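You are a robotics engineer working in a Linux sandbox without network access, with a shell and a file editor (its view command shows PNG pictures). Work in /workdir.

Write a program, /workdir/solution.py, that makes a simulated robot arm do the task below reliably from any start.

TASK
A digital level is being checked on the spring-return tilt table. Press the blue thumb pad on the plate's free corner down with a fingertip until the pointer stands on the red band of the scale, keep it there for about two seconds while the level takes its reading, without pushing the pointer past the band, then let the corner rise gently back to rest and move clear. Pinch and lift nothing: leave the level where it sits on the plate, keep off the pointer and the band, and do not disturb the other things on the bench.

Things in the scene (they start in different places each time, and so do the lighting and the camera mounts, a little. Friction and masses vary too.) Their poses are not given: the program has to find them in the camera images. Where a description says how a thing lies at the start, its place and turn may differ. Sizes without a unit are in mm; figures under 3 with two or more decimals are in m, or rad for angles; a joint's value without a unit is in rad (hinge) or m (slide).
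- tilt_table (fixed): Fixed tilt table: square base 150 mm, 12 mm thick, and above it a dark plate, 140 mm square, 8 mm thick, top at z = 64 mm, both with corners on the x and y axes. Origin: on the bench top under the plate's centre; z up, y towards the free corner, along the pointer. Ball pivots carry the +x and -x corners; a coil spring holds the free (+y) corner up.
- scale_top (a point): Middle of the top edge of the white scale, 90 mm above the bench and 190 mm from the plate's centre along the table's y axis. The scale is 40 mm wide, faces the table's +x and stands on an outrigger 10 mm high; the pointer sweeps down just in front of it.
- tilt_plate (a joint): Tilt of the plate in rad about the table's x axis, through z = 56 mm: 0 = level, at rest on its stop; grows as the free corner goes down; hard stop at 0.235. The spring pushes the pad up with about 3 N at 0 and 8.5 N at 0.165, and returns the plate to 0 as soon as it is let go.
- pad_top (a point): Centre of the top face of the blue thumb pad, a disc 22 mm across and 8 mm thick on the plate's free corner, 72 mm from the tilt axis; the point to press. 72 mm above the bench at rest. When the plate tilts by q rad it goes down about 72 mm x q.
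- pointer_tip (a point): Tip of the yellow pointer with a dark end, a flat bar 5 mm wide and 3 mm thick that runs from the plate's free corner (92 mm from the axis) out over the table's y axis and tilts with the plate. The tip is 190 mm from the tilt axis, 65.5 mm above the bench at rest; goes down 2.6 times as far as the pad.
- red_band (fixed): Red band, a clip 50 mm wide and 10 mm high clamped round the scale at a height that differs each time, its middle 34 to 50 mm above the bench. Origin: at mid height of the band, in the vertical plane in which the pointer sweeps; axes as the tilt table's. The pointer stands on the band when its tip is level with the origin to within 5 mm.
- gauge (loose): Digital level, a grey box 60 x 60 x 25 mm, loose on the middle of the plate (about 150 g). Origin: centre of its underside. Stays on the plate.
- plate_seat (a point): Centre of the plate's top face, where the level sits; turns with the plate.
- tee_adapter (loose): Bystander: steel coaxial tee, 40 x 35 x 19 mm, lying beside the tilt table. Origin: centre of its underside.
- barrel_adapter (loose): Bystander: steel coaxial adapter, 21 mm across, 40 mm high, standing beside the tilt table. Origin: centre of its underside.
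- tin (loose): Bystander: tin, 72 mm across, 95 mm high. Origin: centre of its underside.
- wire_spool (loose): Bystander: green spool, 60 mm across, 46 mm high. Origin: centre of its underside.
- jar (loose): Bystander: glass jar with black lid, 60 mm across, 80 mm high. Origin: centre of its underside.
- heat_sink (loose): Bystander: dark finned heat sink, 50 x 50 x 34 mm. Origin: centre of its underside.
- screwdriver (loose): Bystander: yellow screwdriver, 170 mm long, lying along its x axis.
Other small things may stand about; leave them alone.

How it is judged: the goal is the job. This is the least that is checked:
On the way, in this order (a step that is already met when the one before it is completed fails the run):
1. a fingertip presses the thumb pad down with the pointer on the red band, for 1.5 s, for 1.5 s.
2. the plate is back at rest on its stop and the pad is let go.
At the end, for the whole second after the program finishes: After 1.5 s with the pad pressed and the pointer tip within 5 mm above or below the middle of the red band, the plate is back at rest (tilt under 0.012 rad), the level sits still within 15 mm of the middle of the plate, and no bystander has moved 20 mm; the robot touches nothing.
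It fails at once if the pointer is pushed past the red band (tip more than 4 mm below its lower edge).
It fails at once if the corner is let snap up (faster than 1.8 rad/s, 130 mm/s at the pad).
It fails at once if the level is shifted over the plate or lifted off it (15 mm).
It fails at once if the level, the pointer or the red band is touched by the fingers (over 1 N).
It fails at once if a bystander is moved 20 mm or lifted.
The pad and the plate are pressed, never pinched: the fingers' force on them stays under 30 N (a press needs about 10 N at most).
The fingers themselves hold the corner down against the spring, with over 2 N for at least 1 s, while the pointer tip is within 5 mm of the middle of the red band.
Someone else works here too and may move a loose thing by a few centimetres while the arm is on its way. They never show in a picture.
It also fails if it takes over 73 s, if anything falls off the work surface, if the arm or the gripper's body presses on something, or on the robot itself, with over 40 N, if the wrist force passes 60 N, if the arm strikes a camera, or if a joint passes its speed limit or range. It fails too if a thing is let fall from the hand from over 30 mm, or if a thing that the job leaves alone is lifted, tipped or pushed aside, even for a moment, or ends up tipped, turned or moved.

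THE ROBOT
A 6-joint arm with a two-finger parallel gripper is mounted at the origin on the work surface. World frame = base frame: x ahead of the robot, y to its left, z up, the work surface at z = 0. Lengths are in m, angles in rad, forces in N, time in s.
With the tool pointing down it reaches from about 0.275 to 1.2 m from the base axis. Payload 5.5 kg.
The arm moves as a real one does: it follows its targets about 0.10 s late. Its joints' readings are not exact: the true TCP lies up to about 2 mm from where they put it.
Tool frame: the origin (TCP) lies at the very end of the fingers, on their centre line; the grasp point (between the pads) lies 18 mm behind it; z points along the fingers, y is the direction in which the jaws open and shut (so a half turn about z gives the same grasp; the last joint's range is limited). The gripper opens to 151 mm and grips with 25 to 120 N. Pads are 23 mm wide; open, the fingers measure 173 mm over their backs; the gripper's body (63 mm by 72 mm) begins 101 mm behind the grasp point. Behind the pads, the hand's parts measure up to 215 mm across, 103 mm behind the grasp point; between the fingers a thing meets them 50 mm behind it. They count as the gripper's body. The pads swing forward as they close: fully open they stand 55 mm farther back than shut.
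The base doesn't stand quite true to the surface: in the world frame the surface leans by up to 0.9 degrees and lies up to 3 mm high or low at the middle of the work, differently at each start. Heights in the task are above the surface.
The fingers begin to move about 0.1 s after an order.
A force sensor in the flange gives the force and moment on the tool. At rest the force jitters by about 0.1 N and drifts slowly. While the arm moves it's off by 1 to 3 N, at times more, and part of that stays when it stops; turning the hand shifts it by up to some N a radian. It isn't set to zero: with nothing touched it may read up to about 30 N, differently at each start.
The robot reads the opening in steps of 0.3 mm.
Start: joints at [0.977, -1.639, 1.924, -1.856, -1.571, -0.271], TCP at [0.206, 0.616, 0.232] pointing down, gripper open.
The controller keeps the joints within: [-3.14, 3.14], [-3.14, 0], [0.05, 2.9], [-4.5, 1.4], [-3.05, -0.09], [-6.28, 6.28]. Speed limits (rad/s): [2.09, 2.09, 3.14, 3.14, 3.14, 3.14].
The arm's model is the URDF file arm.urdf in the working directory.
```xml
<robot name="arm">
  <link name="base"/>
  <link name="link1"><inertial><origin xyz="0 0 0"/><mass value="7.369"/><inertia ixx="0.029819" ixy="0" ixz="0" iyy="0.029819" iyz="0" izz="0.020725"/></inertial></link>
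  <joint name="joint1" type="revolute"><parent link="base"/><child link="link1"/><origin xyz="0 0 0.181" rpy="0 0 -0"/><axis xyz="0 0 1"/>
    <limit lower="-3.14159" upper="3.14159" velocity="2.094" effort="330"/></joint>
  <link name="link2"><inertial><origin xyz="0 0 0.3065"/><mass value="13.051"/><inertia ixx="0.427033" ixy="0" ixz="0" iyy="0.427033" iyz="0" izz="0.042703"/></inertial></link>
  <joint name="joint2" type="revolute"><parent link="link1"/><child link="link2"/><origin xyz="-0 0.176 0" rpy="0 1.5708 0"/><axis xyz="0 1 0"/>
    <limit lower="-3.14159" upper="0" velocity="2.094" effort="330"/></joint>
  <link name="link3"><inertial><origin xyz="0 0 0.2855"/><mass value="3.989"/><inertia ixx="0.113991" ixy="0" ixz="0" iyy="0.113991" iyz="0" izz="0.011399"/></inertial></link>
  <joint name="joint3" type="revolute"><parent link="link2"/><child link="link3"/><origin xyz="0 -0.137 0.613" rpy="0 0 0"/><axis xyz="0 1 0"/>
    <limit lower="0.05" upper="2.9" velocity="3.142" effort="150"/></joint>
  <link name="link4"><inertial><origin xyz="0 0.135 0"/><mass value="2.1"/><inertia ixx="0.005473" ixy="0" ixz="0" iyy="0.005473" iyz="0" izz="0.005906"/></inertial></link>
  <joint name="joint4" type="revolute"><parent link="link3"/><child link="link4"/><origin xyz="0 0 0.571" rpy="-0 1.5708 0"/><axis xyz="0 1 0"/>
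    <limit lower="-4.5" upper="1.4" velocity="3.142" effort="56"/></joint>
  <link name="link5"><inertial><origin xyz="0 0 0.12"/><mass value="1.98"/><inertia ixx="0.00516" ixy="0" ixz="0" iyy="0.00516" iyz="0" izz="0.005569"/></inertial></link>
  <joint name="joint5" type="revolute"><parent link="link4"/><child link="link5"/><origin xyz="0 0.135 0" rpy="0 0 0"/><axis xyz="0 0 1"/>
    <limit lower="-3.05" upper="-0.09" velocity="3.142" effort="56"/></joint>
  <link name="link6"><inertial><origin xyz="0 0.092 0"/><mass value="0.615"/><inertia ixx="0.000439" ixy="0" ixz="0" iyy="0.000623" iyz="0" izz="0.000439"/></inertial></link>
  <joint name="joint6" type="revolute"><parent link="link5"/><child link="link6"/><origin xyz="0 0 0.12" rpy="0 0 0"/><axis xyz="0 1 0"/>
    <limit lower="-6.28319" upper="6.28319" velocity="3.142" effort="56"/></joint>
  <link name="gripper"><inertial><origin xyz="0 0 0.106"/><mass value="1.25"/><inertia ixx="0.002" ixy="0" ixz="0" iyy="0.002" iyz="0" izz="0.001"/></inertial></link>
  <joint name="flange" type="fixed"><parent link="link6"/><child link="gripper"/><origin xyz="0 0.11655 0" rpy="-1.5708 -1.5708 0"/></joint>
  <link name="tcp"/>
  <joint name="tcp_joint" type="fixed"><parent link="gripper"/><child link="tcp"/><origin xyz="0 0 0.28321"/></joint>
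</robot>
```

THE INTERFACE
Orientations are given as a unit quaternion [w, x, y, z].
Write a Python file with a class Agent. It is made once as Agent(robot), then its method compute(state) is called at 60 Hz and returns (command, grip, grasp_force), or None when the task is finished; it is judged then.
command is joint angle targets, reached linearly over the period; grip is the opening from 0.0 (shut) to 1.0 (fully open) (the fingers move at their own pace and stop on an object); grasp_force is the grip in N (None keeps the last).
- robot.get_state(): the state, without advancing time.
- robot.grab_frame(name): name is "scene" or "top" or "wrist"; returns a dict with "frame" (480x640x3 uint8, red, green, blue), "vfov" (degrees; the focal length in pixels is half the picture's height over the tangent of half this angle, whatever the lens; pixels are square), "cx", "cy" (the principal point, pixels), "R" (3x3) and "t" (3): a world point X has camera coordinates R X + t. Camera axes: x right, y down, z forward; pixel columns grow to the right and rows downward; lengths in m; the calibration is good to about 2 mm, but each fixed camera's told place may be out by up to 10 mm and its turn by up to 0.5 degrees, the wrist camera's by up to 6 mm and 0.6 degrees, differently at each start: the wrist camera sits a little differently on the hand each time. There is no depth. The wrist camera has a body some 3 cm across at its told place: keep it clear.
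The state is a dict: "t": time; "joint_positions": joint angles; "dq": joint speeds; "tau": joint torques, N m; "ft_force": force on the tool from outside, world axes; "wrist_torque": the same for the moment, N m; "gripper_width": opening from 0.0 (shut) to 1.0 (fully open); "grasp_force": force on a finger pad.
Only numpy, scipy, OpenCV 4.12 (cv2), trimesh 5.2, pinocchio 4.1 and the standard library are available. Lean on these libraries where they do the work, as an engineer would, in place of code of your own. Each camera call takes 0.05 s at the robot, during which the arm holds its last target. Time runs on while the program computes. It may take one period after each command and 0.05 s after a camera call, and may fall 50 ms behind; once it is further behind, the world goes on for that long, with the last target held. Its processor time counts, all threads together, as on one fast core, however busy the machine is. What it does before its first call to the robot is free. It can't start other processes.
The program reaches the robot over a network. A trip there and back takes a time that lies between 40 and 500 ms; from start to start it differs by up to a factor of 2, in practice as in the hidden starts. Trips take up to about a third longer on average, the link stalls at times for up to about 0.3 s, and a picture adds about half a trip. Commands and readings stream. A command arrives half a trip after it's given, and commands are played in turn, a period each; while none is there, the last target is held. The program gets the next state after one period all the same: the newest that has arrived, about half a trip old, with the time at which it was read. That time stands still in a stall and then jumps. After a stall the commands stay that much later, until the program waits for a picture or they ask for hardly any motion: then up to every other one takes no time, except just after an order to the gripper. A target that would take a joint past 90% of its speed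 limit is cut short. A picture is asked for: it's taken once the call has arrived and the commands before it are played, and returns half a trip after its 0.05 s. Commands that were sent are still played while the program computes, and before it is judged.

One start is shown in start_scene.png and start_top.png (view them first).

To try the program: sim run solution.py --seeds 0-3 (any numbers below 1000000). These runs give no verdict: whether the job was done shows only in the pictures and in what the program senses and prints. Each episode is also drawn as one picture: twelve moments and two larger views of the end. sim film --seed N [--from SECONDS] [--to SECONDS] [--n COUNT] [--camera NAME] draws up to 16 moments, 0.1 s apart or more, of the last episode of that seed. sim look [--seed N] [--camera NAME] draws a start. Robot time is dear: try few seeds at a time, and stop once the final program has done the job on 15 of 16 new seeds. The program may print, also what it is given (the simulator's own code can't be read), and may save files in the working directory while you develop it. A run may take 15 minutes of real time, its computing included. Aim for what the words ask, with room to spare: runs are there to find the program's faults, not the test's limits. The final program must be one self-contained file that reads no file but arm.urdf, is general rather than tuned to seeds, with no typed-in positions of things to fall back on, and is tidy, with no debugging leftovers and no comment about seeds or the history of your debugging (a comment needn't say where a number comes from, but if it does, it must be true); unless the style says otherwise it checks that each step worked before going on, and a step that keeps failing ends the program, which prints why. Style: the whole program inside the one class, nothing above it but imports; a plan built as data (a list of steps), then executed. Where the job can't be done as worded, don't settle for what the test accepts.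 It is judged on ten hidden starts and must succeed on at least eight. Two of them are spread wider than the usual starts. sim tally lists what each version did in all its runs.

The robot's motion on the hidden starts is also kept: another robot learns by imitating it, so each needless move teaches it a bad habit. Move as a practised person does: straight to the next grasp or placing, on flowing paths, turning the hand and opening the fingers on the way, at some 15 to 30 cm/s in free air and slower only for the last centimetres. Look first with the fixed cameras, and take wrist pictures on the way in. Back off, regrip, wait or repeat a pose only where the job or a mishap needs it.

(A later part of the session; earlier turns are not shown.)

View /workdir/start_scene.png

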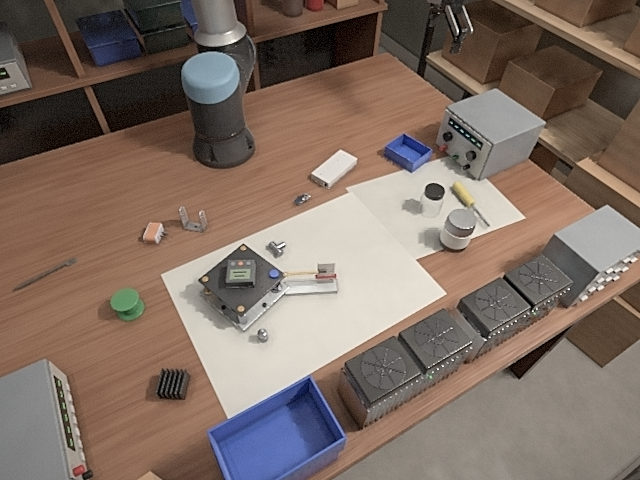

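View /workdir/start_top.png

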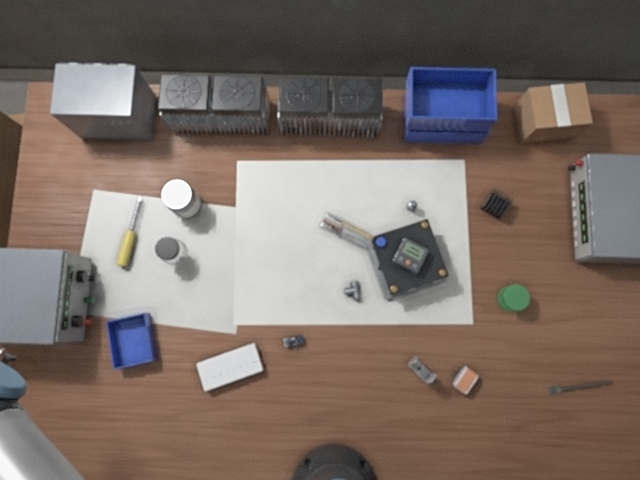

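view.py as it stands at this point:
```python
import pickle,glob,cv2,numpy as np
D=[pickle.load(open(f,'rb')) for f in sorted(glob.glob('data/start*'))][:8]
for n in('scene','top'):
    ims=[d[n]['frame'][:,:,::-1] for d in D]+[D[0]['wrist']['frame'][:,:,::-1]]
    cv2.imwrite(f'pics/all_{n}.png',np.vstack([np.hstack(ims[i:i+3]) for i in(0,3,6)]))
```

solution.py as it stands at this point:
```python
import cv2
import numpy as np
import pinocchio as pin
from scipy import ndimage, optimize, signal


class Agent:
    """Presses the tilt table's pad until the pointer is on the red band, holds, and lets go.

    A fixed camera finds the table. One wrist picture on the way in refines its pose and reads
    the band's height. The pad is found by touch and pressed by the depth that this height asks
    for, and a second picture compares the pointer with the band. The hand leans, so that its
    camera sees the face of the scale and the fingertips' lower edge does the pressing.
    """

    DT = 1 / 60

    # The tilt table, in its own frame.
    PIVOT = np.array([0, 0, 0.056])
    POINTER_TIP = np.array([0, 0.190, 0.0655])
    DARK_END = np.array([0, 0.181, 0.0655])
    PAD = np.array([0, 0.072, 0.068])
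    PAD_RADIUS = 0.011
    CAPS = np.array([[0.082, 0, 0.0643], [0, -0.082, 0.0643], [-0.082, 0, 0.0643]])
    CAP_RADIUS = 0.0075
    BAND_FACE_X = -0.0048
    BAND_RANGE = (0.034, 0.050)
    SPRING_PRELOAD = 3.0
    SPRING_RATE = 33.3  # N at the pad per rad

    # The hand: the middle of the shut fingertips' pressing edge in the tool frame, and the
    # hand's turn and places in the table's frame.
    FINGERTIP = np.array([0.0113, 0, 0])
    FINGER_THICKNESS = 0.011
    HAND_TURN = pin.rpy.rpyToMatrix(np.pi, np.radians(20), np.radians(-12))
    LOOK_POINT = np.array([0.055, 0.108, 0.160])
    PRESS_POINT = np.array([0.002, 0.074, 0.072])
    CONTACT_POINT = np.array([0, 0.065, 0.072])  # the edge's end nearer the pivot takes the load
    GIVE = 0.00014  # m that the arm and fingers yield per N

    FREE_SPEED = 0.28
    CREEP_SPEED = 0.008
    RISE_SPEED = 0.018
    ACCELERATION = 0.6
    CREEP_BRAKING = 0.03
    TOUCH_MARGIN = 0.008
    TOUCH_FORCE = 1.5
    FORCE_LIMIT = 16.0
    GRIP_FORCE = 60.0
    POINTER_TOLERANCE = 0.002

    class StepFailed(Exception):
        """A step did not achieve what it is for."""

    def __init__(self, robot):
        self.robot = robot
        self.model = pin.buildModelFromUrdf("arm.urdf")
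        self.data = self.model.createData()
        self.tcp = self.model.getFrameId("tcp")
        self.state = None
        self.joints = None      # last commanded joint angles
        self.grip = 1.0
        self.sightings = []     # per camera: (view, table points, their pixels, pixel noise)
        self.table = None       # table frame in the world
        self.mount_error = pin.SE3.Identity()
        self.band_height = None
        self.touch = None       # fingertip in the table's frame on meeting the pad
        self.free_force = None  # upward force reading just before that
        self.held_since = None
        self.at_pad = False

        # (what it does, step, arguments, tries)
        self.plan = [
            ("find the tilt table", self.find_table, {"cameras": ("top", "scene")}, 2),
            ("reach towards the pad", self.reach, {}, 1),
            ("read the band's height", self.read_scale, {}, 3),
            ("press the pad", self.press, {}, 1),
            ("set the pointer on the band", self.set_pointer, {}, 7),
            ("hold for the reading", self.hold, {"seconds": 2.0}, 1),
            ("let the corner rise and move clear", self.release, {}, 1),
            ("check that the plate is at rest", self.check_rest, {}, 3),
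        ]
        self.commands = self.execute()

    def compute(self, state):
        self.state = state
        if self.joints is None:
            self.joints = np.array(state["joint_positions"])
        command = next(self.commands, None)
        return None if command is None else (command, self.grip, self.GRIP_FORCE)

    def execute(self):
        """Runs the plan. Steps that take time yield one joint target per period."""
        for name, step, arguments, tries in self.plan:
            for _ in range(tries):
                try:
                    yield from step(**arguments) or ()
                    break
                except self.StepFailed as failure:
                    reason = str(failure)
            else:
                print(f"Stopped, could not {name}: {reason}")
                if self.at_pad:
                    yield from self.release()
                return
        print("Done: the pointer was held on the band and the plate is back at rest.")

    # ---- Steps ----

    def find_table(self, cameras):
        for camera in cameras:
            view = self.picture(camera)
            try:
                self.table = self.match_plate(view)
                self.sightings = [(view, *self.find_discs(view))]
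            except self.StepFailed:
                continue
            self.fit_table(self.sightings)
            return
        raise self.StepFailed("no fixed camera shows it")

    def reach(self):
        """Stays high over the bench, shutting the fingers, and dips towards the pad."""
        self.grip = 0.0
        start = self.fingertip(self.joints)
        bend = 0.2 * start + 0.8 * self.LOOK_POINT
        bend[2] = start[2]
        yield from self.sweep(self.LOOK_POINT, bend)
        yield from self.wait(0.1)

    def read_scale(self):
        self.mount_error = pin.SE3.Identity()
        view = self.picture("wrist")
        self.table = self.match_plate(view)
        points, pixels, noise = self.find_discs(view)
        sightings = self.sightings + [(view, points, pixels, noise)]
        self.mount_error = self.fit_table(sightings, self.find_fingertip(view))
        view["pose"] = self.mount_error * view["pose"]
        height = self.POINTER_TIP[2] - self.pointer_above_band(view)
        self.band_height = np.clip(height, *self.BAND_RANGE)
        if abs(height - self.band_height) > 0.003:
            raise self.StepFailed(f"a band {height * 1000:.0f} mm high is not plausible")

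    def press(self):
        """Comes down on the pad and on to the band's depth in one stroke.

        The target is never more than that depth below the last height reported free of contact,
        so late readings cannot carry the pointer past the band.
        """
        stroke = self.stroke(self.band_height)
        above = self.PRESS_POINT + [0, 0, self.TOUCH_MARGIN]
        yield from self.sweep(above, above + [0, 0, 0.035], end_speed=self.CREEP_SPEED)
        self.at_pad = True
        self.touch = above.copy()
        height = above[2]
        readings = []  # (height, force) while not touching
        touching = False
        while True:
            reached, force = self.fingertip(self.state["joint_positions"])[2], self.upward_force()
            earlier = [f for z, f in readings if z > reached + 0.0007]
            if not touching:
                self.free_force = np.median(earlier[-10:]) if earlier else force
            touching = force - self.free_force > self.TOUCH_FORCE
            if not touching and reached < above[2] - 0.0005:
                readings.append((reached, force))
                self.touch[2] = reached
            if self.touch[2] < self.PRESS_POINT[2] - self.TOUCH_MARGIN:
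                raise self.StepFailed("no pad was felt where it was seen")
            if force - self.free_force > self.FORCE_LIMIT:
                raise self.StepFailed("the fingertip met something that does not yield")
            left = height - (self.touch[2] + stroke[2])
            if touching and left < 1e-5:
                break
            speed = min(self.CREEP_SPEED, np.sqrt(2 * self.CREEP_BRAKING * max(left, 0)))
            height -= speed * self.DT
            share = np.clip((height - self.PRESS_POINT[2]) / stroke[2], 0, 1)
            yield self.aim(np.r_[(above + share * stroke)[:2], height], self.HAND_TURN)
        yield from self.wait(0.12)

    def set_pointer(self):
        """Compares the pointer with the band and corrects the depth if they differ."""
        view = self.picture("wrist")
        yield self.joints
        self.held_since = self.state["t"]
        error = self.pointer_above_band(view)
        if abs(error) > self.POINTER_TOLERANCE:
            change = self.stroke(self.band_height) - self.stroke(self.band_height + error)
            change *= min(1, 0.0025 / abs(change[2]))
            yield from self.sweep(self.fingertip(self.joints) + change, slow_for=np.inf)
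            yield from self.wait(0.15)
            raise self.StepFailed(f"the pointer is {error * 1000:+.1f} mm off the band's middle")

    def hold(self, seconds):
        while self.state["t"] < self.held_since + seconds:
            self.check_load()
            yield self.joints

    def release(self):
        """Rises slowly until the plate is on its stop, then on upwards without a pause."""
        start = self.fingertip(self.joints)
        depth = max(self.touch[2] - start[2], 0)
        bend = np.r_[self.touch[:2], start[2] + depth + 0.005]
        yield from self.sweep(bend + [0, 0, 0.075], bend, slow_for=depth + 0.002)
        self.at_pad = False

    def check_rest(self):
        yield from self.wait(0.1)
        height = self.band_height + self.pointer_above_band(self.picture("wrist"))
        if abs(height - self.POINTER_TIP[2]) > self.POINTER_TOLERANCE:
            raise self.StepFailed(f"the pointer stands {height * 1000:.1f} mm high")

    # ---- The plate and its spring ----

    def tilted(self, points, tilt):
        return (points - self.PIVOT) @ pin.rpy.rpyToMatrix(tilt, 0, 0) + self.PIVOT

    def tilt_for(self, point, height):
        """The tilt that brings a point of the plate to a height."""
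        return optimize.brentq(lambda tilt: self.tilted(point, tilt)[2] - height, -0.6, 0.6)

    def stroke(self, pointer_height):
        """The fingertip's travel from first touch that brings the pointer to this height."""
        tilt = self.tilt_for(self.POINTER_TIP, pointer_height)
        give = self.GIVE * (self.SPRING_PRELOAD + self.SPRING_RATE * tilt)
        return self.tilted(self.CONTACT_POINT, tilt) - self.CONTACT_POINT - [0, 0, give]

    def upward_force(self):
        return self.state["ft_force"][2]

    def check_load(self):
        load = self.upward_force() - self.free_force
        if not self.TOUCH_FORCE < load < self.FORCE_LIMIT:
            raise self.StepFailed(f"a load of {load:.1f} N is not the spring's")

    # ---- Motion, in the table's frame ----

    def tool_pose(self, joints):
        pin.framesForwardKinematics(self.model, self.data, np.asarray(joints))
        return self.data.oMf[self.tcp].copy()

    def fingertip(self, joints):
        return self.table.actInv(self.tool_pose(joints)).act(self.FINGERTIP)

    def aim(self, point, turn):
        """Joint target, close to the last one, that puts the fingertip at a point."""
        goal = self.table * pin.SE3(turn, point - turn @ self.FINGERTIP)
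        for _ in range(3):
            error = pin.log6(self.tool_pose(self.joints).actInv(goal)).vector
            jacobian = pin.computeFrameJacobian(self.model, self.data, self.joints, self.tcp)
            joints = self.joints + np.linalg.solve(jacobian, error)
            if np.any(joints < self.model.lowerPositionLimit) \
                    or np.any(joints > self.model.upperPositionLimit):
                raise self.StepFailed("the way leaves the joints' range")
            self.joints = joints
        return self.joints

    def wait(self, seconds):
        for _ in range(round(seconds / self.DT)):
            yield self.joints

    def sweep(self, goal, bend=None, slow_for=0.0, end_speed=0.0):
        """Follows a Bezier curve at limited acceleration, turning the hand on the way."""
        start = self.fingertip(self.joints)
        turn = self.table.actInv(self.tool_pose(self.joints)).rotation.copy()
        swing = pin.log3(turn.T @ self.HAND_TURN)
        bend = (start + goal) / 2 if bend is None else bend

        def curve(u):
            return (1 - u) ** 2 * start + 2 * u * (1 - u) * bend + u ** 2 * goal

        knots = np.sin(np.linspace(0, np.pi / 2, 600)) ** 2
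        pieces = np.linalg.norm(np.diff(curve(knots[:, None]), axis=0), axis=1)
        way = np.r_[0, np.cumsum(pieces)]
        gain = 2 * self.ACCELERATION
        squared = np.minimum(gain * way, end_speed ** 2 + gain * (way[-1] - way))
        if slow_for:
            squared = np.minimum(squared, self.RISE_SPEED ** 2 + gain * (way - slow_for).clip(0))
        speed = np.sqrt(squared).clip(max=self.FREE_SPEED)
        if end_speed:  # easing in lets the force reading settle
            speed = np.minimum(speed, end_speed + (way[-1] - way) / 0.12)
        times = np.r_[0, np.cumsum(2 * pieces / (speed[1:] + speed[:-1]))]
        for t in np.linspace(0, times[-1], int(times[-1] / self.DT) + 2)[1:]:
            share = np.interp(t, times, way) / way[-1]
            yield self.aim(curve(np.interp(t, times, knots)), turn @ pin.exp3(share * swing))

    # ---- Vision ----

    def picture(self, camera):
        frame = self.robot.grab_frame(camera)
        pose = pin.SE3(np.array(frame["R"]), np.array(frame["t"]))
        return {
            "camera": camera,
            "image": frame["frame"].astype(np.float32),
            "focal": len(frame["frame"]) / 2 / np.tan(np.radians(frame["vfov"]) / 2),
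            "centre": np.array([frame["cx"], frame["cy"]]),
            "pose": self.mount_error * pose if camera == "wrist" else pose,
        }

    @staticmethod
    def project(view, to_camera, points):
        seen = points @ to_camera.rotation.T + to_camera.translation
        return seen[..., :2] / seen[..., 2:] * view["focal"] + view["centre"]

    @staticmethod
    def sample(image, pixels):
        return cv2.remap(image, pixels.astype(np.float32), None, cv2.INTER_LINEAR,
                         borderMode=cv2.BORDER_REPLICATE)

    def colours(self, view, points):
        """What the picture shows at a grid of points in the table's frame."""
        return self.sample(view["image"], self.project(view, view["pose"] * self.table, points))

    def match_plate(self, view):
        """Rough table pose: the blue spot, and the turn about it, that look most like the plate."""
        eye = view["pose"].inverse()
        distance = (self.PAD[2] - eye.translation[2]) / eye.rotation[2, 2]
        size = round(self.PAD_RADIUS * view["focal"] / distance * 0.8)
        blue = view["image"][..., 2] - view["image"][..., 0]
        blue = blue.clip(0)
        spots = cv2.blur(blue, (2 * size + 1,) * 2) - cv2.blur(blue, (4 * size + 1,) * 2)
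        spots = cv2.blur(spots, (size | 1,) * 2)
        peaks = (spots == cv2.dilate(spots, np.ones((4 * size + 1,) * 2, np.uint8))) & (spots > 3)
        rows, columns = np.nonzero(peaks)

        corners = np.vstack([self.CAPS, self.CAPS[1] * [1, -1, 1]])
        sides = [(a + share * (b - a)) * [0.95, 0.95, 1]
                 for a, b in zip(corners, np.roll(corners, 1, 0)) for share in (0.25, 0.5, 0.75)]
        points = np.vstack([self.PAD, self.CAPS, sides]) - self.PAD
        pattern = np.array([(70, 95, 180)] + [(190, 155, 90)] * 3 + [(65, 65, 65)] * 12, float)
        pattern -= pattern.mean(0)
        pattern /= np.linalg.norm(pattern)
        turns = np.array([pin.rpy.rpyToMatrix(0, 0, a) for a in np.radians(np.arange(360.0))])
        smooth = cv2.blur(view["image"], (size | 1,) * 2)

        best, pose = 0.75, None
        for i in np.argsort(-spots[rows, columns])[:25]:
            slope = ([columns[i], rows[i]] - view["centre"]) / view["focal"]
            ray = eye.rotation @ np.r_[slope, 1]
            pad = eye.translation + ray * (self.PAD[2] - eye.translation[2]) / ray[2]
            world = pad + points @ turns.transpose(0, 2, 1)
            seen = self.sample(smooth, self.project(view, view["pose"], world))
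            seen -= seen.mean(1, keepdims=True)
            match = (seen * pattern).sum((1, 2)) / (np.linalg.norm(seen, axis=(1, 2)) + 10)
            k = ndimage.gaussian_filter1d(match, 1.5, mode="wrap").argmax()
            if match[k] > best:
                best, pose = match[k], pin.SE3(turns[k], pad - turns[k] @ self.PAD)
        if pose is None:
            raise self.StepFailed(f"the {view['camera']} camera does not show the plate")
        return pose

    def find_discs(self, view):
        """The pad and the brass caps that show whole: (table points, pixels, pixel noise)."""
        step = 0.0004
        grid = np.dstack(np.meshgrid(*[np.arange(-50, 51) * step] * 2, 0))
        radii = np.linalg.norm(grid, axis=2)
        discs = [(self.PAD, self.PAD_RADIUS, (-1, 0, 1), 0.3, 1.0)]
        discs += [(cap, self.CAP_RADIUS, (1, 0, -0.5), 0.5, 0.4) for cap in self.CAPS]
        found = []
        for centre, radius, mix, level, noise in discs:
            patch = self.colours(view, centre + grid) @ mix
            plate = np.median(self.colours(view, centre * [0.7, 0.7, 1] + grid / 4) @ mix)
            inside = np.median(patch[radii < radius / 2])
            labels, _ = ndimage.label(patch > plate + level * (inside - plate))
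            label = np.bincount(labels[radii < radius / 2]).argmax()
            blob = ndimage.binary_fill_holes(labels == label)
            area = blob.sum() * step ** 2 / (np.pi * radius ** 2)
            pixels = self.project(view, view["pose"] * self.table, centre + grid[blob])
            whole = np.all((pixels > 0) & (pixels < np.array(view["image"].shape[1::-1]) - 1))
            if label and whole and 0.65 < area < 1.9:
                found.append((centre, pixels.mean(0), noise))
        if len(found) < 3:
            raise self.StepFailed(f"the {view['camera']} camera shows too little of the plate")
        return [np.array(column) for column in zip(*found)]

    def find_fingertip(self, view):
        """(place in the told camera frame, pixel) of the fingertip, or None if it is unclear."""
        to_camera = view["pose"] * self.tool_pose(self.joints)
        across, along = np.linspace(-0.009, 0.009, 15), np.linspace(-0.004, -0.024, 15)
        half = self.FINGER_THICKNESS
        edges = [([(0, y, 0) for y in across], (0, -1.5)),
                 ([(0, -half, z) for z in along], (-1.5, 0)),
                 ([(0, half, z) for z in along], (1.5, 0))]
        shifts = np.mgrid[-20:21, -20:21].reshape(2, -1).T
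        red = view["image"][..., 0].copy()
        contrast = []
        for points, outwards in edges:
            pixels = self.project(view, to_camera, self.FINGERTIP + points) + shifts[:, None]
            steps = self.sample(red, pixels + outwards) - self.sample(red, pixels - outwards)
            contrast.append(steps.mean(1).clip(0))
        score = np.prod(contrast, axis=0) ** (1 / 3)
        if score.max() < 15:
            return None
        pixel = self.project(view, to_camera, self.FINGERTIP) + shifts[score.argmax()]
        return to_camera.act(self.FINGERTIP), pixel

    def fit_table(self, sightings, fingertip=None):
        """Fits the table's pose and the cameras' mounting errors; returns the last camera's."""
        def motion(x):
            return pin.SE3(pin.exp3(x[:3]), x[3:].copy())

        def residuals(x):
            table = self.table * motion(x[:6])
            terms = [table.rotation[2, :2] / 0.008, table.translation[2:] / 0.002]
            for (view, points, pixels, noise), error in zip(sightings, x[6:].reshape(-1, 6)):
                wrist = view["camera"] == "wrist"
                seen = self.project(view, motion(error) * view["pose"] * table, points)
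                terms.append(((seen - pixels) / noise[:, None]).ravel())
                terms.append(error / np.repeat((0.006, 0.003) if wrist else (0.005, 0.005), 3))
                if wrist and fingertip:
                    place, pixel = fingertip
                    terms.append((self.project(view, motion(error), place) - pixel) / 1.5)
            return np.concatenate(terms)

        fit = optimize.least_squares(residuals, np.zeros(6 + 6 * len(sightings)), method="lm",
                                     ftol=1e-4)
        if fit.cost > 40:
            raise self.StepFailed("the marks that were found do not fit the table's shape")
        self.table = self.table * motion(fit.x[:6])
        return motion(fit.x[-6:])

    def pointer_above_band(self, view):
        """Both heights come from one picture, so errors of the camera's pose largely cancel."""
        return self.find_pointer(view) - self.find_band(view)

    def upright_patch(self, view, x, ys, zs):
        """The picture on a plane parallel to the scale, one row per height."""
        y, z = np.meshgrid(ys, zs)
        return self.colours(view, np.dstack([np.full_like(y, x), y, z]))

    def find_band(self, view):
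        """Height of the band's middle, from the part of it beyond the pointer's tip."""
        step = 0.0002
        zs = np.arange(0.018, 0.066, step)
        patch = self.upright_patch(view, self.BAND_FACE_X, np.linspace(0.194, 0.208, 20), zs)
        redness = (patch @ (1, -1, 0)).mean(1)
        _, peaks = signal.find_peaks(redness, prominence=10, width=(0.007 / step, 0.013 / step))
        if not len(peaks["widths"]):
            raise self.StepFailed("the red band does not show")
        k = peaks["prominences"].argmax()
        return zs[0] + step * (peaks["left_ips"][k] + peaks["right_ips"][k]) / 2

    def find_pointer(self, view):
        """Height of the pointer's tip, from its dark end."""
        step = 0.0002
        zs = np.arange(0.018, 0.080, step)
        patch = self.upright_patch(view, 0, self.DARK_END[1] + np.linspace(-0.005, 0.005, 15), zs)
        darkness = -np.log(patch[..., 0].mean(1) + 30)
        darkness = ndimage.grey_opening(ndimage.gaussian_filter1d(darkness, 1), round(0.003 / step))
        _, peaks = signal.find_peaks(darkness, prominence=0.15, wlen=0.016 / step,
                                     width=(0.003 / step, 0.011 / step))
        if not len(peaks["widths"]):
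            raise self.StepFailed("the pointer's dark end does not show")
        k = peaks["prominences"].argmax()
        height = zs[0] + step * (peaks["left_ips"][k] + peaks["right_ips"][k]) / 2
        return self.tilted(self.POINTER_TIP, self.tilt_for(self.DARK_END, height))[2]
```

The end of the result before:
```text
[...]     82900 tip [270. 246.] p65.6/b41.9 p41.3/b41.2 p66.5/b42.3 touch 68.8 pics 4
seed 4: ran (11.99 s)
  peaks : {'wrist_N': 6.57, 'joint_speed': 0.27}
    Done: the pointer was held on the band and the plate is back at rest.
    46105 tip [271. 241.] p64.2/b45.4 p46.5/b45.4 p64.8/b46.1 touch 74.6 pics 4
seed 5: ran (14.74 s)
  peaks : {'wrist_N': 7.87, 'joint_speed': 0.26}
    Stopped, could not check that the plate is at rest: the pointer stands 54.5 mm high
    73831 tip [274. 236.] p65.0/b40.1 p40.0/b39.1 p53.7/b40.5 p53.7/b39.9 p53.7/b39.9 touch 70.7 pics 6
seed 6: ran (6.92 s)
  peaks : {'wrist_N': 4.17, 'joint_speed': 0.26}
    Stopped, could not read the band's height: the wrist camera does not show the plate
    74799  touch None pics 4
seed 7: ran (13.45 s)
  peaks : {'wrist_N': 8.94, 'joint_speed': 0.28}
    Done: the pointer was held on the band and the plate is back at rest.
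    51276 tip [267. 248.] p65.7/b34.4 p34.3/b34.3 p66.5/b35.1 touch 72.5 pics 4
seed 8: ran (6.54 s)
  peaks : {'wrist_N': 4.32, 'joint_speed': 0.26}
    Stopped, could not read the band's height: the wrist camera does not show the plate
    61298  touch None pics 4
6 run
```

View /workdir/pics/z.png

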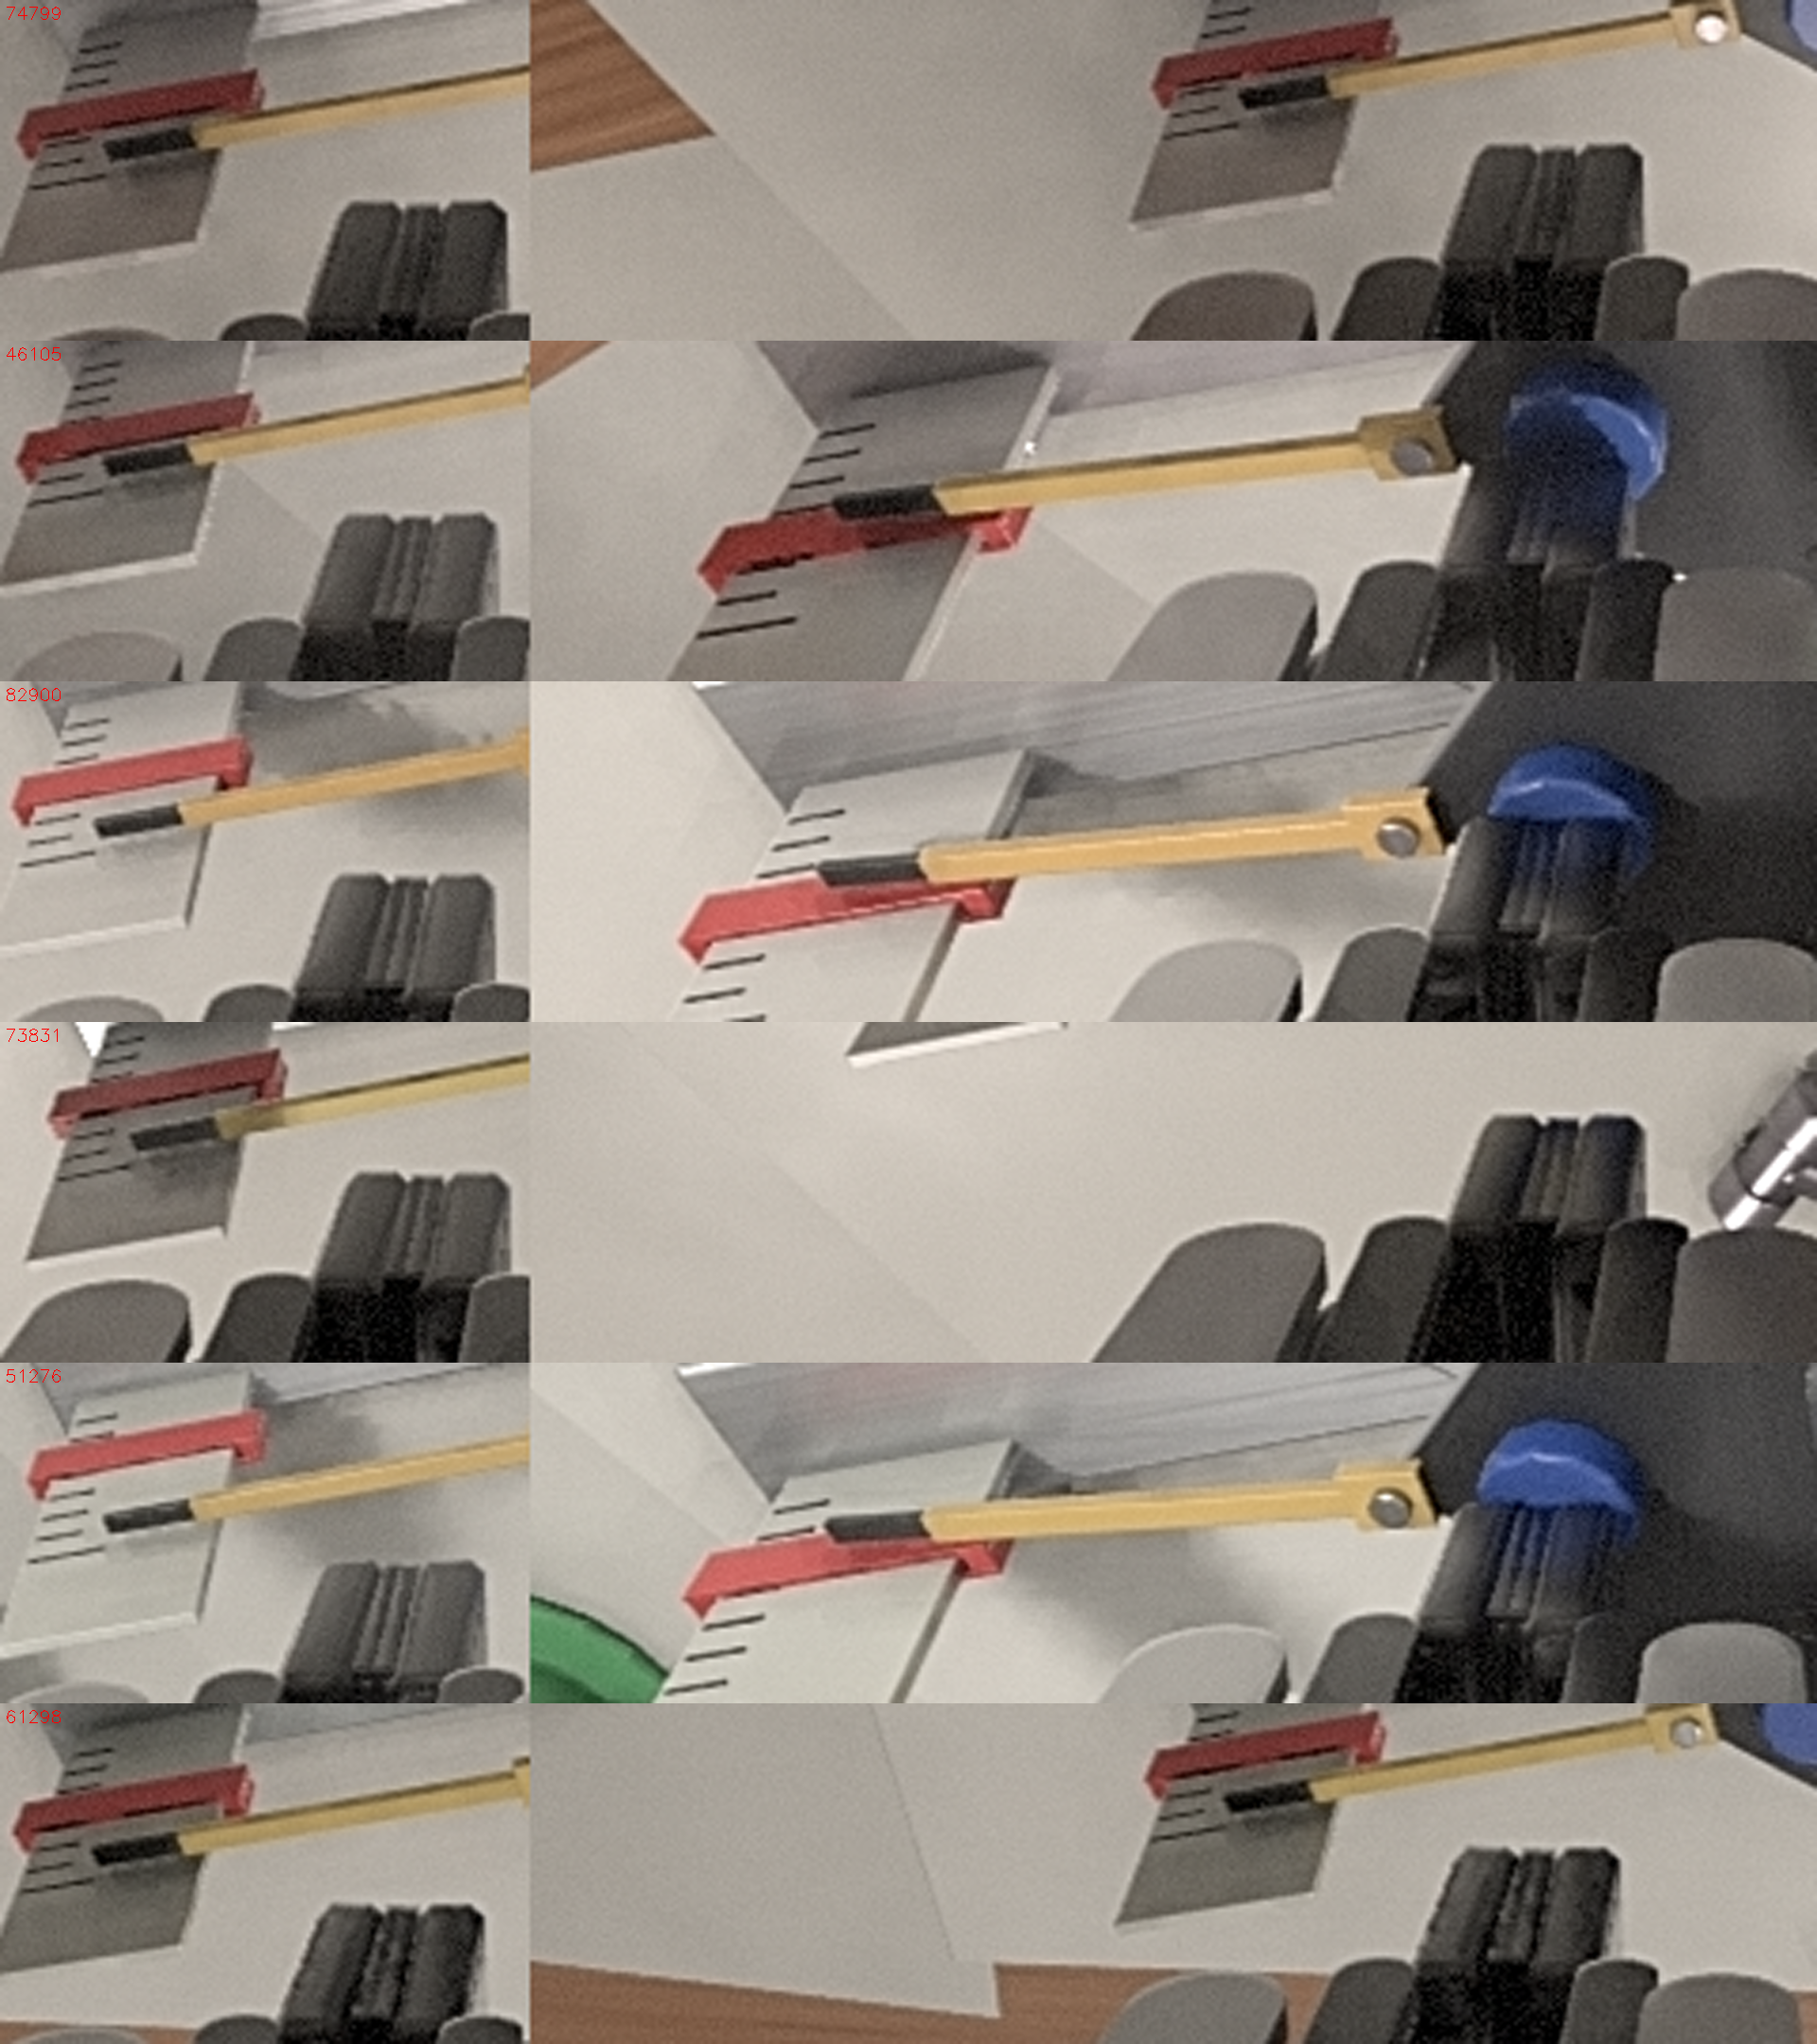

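```bash
cd /workdir; cat > dbg.py <<'E'
import pickle,cv2,numpy as np
L=lambda k:pickle.load(open('data/run_%s.pkl'%k,'rb'))['frames']
a=[L(74799)[1][1]['frame'],L(61298)[1][1]['frame'],L(73831)[-1][1]['frame']]
b=[cv2.resize(a[0][50:320,290:650],(640,480)),cv2.resize(a[1][50:320,290:650],(640,480)),cv2.resize(a[2][140:230,100:220],(640,480),interpolation=cv2.INTER_CUBIC)]
cv2.imwrite('pics/z.png',np.vstack([np.hstack(a),np.hstack(b)])[:,:,::-1])
E
python3 dbg.py
```

View /workdir/pics/z.png

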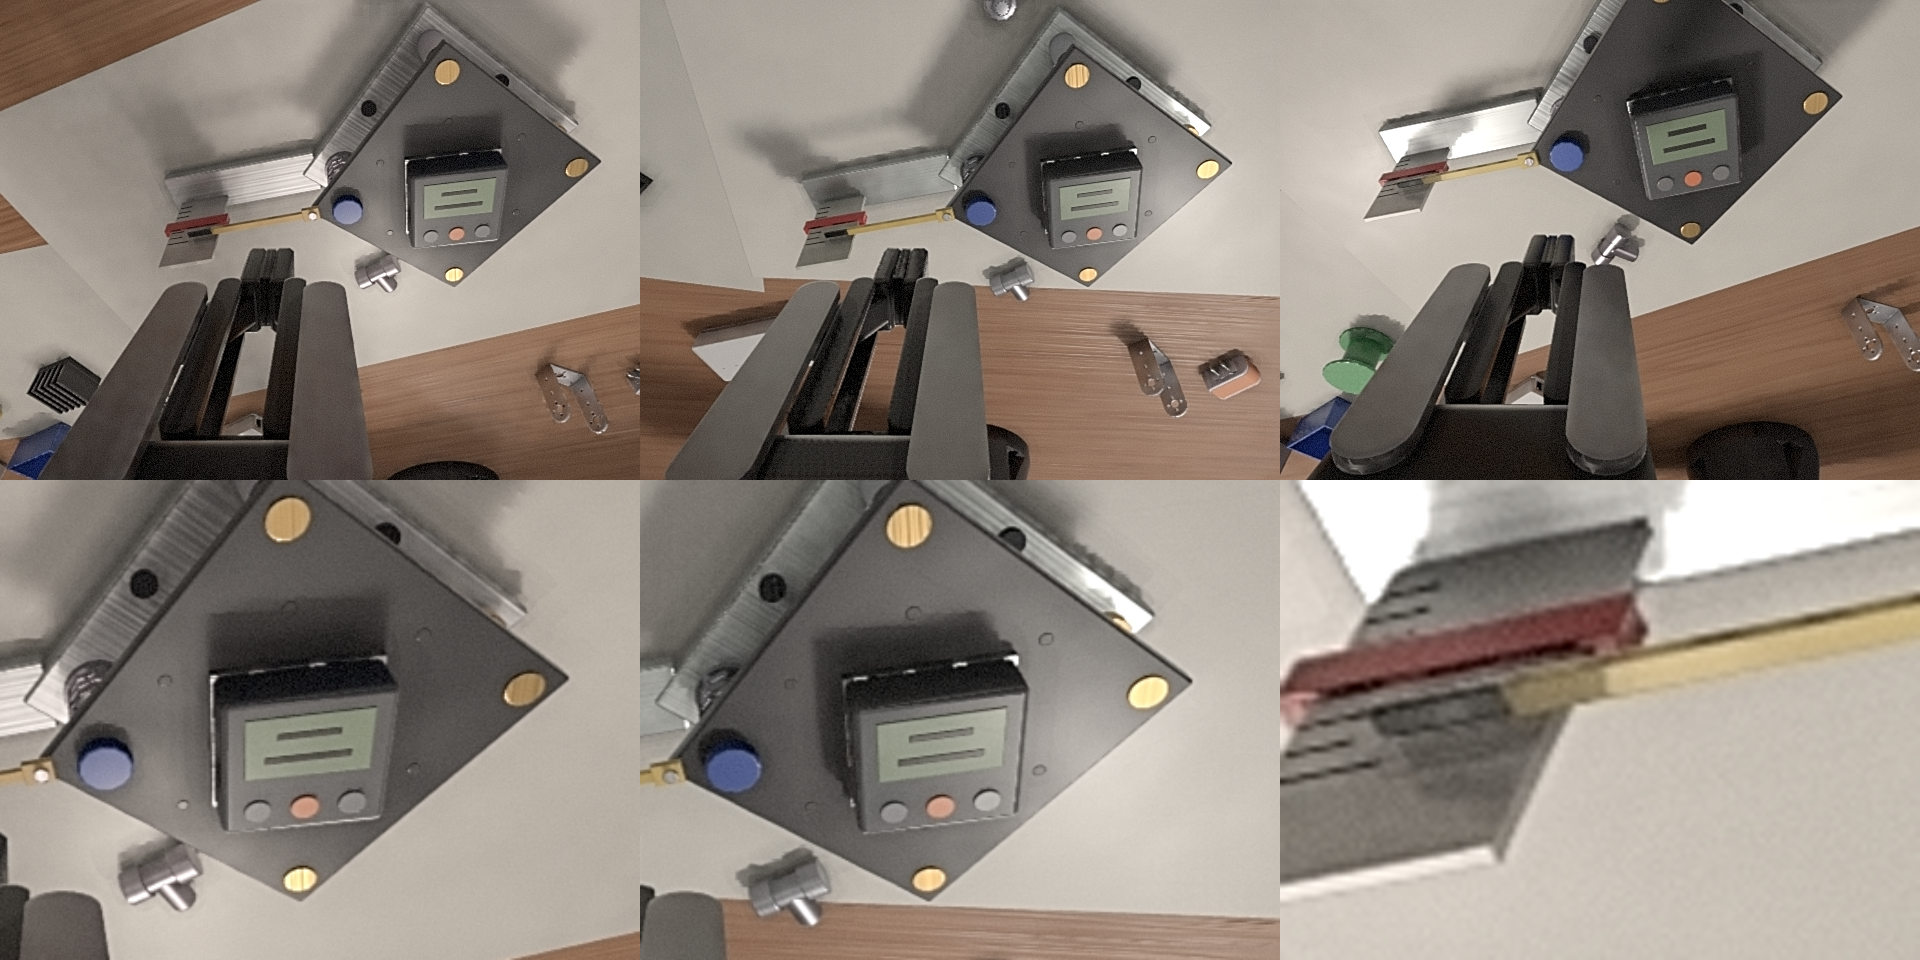

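```bash
cd /workdir; cp solution.py old.py; python3 - <<'E'
s=open('solution.py').read()
def rep(a,b):
    global s
    assert s.count(a)==1,a
    s=s.replace(a,b)
rep("    DARK_END = np.array([0, 0.181, 0.0655])\n","")
s=s[:s.index("    def upright_patch")]+'''    def find_band(self, view):
        """Height of the band's middle, from the part of it beyond the pointer's tip."""
        y, z = np.meshgrid(np.linspace(0.194, 0.208, 20), self.HEIGHTS)
        points = np.dstack([np.full_like(y, self.BAND_FACE_X), y, z])
        return self.find_stripe(view, points, (1, -2, 1), "red band")

    def find_pointer(self, view):
        """Height of the pointer's tip, from the outer part of its yellow bar."""
        return self.find_stripe(view, self.pointer_fan, (0, 1, -1), "pointer")

    def find_stripe(self, view, points, mix, name):
        """Middle of the coloured stripe among rows of points, one row for each of HEIGHTS."""
        rows = self.colours(view, points).mean(1)
        tint = rows @ mix / (rows.mean(1) + 20)
        widths = np.array([0.005, 0.018]) / (self.HEIGHTS[1] - self.HEIGHTS[0])
        _, peaks = signal.find_peaks(tint, prominence=0.08, width=tuple(widths))
        if not len(peaks["widths"]):
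            raise self.StepFailed(f"the {name} does not show")
        k = peaks["prominences"].argmax()
        return self.HEIGHTS[round((peaks["left_ips"][k] + peaks["right_ips"][k]) / 2)]
'''
rep("""    SPRING_PRELOAD = 3.0""","""    HEIGHTS = np.arange(0.014, 0.084, 0.0002)  # where the band and the pointer are looked for
    SPRING_PRELOAD = 3.0""")
rep("""        self.state = None
""","""        bar = np.array([(0, y, self.POINTER_TIP[2]) for y in np.linspace(0.135, 0.168, 40)])
        self.pointer_fan = np.array([self.tilted(bar, self.tilt_for(z)) for z in self.HEIGHTS])
        self.state = None
""")
rep('''    def tilt_for(self, point, height):
        """The tilt that brings a point of the plate to a height."""
        return optimize.brentq(lambda tilt: self.tilted(point, tilt)[2] - height, -0.6, 0.6)
''','''    def tilt_for(self, height):
        """The tilt that brings the pointer's tip to a height."""
        return optimize.brentq(lambda q: self.tilted(self.POINTER_TIP, q)[2] - height, -0.6, 0.6)
''')
rep("self.tilt_for(self.POINTER_TIP, pointer_height)","self.tilt_for(pointer_height)")
rep("""        pattern -= pattern.mean(0)
""","""        dim = np.eye(3, dtype=np.float32) - 0.28  # plays brightness down, as glare changes it
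        pattern = (pattern - pattern.mean(0)) @ dim
""")
rep("""smooth = cv2.blur(view["image"], (size | 1,) * 2)""","""smooth = cv2.transform(cv2.blur(view["image"], (size | 1,) * 2), dim)""")
rep("axis=(1, 2)) + 10)","axis=(1, 2)) + 5)")
rep("best, pose = 0.75","best, pose = 0.7")
rep("(1, 0, -0.5), 0.5","(0.3, 0.8, -1), 0.5")
open('solution.py','w').write(s)
E
cat > off2.py <<'E'
import pickle,glob,numpy as np,pinocchio as pin,old,time
src=open('solution.py').read().replace("        if pose is None:","        self.best=best\n        if pose is None:").replace("        if fit.cost > 40:","        self.cost=fit.cost\n        if fit.cost > 40:")
exec(src)
np.set_printoptions(precision=4,suppress=True,linewidth=150)
class R:
    def grab_frame(s,n): return s.f
r=R()
for f in sorted(glob.glob('data/start*')):
    r.f=pickle.load(open(f,'rb'))['scene'];a=Agent(r);a.find_table(('scene',));print('scene %.2f'%a.best,len(a.sightings[0][1]),end='; ')
print()
for f in sorted(glob.glob('data/run*')):
    F=pickle.load(open(f,'rb'))['frames'];a=Agent(r);print(f[9:-4],end=' ')
    try:
        r.f=F[0][1];a.find_table(('top',));print('top %.2f %d c%.1f'%(a.best,len(a.sightings[0][1]),a.cost),end=' | ')
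        F=[x for x in F if x[0]=='wrist']
        r.f=F[0][1];a.joints=F[0][2];a.read_scale();print('wr %.2f %d c%.1f'%(a.best,len(a.find_discs(a.picture('wrist'))[0]),a.cost),end=' | ')
        o=old.Agent(r);o.table=a.table
        for x in F[:3]:
            r.f=x[1];v=a.picture('wrist');print('p%.1f b%.1f'%(a.find_pointer(v)*1e3,a.find_band(v)*1e3),end=' ')
            try: print('(%.1f %.1f)'%(o.find_pointer(v)*1e3,o.find_band(v)*1e3),end=' | ')
            except o.StepFailed: print('(-)',end=' | ')
        print()
    except a.StepFailed as e: print(e)
E
python3 off2.py
```

```text
scene 0.87 4; scene 0.88 4; scene 0.88 3; scene 0.90 3; scene 0.85 4; 
Traceback (most recent call last):
  File "/workdir/off2.py", line 9, in <module>
    r.f=pickle.load(open(f,'rb'))['scene'];a=Agent(r);a.find_table(('scene',));print('scene %.2f'%a.best,len(a.sightings[0][1]),end='; ')
                                                      ~~~~~~~~~~~~^^^^^^^^^^^^
  File "<string>", line 122, in find_table
Agent.StepFailed: no fixed camera shows it
```

```bash
cd /workdir; python3 - <<'E'
s=open('off2.py').read()
s=s.replace("a=Agent(r);a.find_table(('scene',));print('scene %.2f'%a.best,len(a.sightings[0][1]),end='; ')","""a=Agent(r);AR.clear()
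    try: a.find_table(('scene',))
    except a.StepFailed as e: print(e)
    print('scene %.2f'%a.best,AR)""")
s=s.replace("exec(src)","AR=[]\nexec(src.replace('            if label and whole','            AR.append(round(float(area),2))\\n            if label and whole'))")
s=s.replace("        print()\n","        print('\\n     ',AR[:8])\n").replace("print(f[9:-4],end=' ')","AR.clear();print(f[9:-4],end=' ')").replace("as e: print(e)\n","as e: print(e,AR)\n")
open('off2.py','w').write(s)
E
python3 off2.py
```

```text
scene 0.87 [1.38, 0.96, 0.9, 1.1]
scene 0.88 [1.54, 1.12, 1.09, 1.1]
scene 0.88 [1.67, 1.08, 1.01, 5.01]
scene 0.90 [1.46, 0.98, 1.0, 2.12]
scene 0.85 [1.36, 0.99, 1.22, 1.82]
no fixed camera shows it [1.62, 1.21, 3.67, 5.01]
scene 0.86 [1.62, 1.21, 3.67, 5.01]
scene 0.90 [1.47, 0.97, 0.99, 6.01]
no fixed camera shows it [1.49, 1.1, 3.95, 5.78]
scene 0.90 [1.49, 1.1, 3.95, 5.78]

43026 top 0.91 4 c0.4 | wr 0.91 4 c5.8 | p63.6 b46.8 (64.5 46.2) | p49.4 b47.2 (49.9 46.9) | p46.6 b47.0 (47.3 46.7) | 
      [1.46, 1.21, 1.11, 1.1, 1.15, 0.88, 0.87, 0.92]
46105 top 0.93 4 c0.2 | wr 0.88 4 c2.2 | p63.4 b45.8 (64.1 45.4) | p46.2 b45.6 (46.4 45.3) | p64.2 b46.8 (64.8 46.2) | 
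      [1.42, 1.09, 1.08, 1.08, 1.19, 0.85, 0.82, 0.85]
51276 top 0.93 4 c0.5 | wr 0.91 4 c2.6 | p65.6 b34.4 (65.5 34.2) | p34.6 b34.2 (34.1 34.1) | p66.4 b35.0 (66.3 35.0) | 
      [1.5, 1.29, 1.13, 1.07, 1.39, 0.9, 0.89, 0.92]
61298 top 0.92 4 c0.2 | wr 0.90 4 c1.6 | p63.6 b39.8 (64.1 39.5) | p63.6 b39.8 (64.2 39.3) | p63.4 b40.0 (64.2 39.3) | 
      [1.45, 1.13, 1.09, 1.09, 1.26, 0.86, 0.84, 0.87]
73831 top 0.92 4 c0.6 | wr 0.92 4 c3.5 | p64.2 b40.6 (64.9 40.1) | p39.0 b39.4 (39.9 39.1) | p63.8 b40.8 (53.6 40.4) | 
      [1.49, 1.22, 1.15, 1.1, 1.19, 0.84, 0.83, 0.89]
74799 top 0.90 4 c0.2 | wr 0.87 4 c3.0 | p64.8 b45.0 (65.3 44.8) | p64.8 b45.0 (65.3 44.8) | p64.8 b45.0 (65.2 44.8) | 
      [1.44, 1.15, 1.05, 1.07, 1.41, 0.9, 0.88, 0.94]
75273 top 0.93 4 c0.1 | wr 0.93 4 c3.4 | p64.2 b44.4 (65.9 43.9) | p48.0 b45.6 (48.3 45.4) | p45.4 b45.6 (45.7 45.2) | 
      [1.47, 1.15, 1.08, 1.09, 1.38, 0.91, 0.9, 0.93]
82900 top 0.92 4 c0.1 | wr 0.92 4 c2.3 | p65.2 b42.0 (65.6 41.9) | p41.2 b41.2 (41.3 41.1) | p65.6 b42.2 (66.4 42.2) | 
      [1.5, 1.15, 1.13, 1.08, 1.33, 0.87, 0.85, 0.88]
83166 top 0.92 4 c0.1 | wr 0.94 4 c2.8 | p64.4 b36.8 (64.8 36.7) | p40.6 b37.0 (40.8 36.9) | p37.0 b36.8 (37.1 36.6) | 
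      [1.44, 1.19, 1.13, 1.14, 1.25, 0.89, 0.87, 0.95]
```

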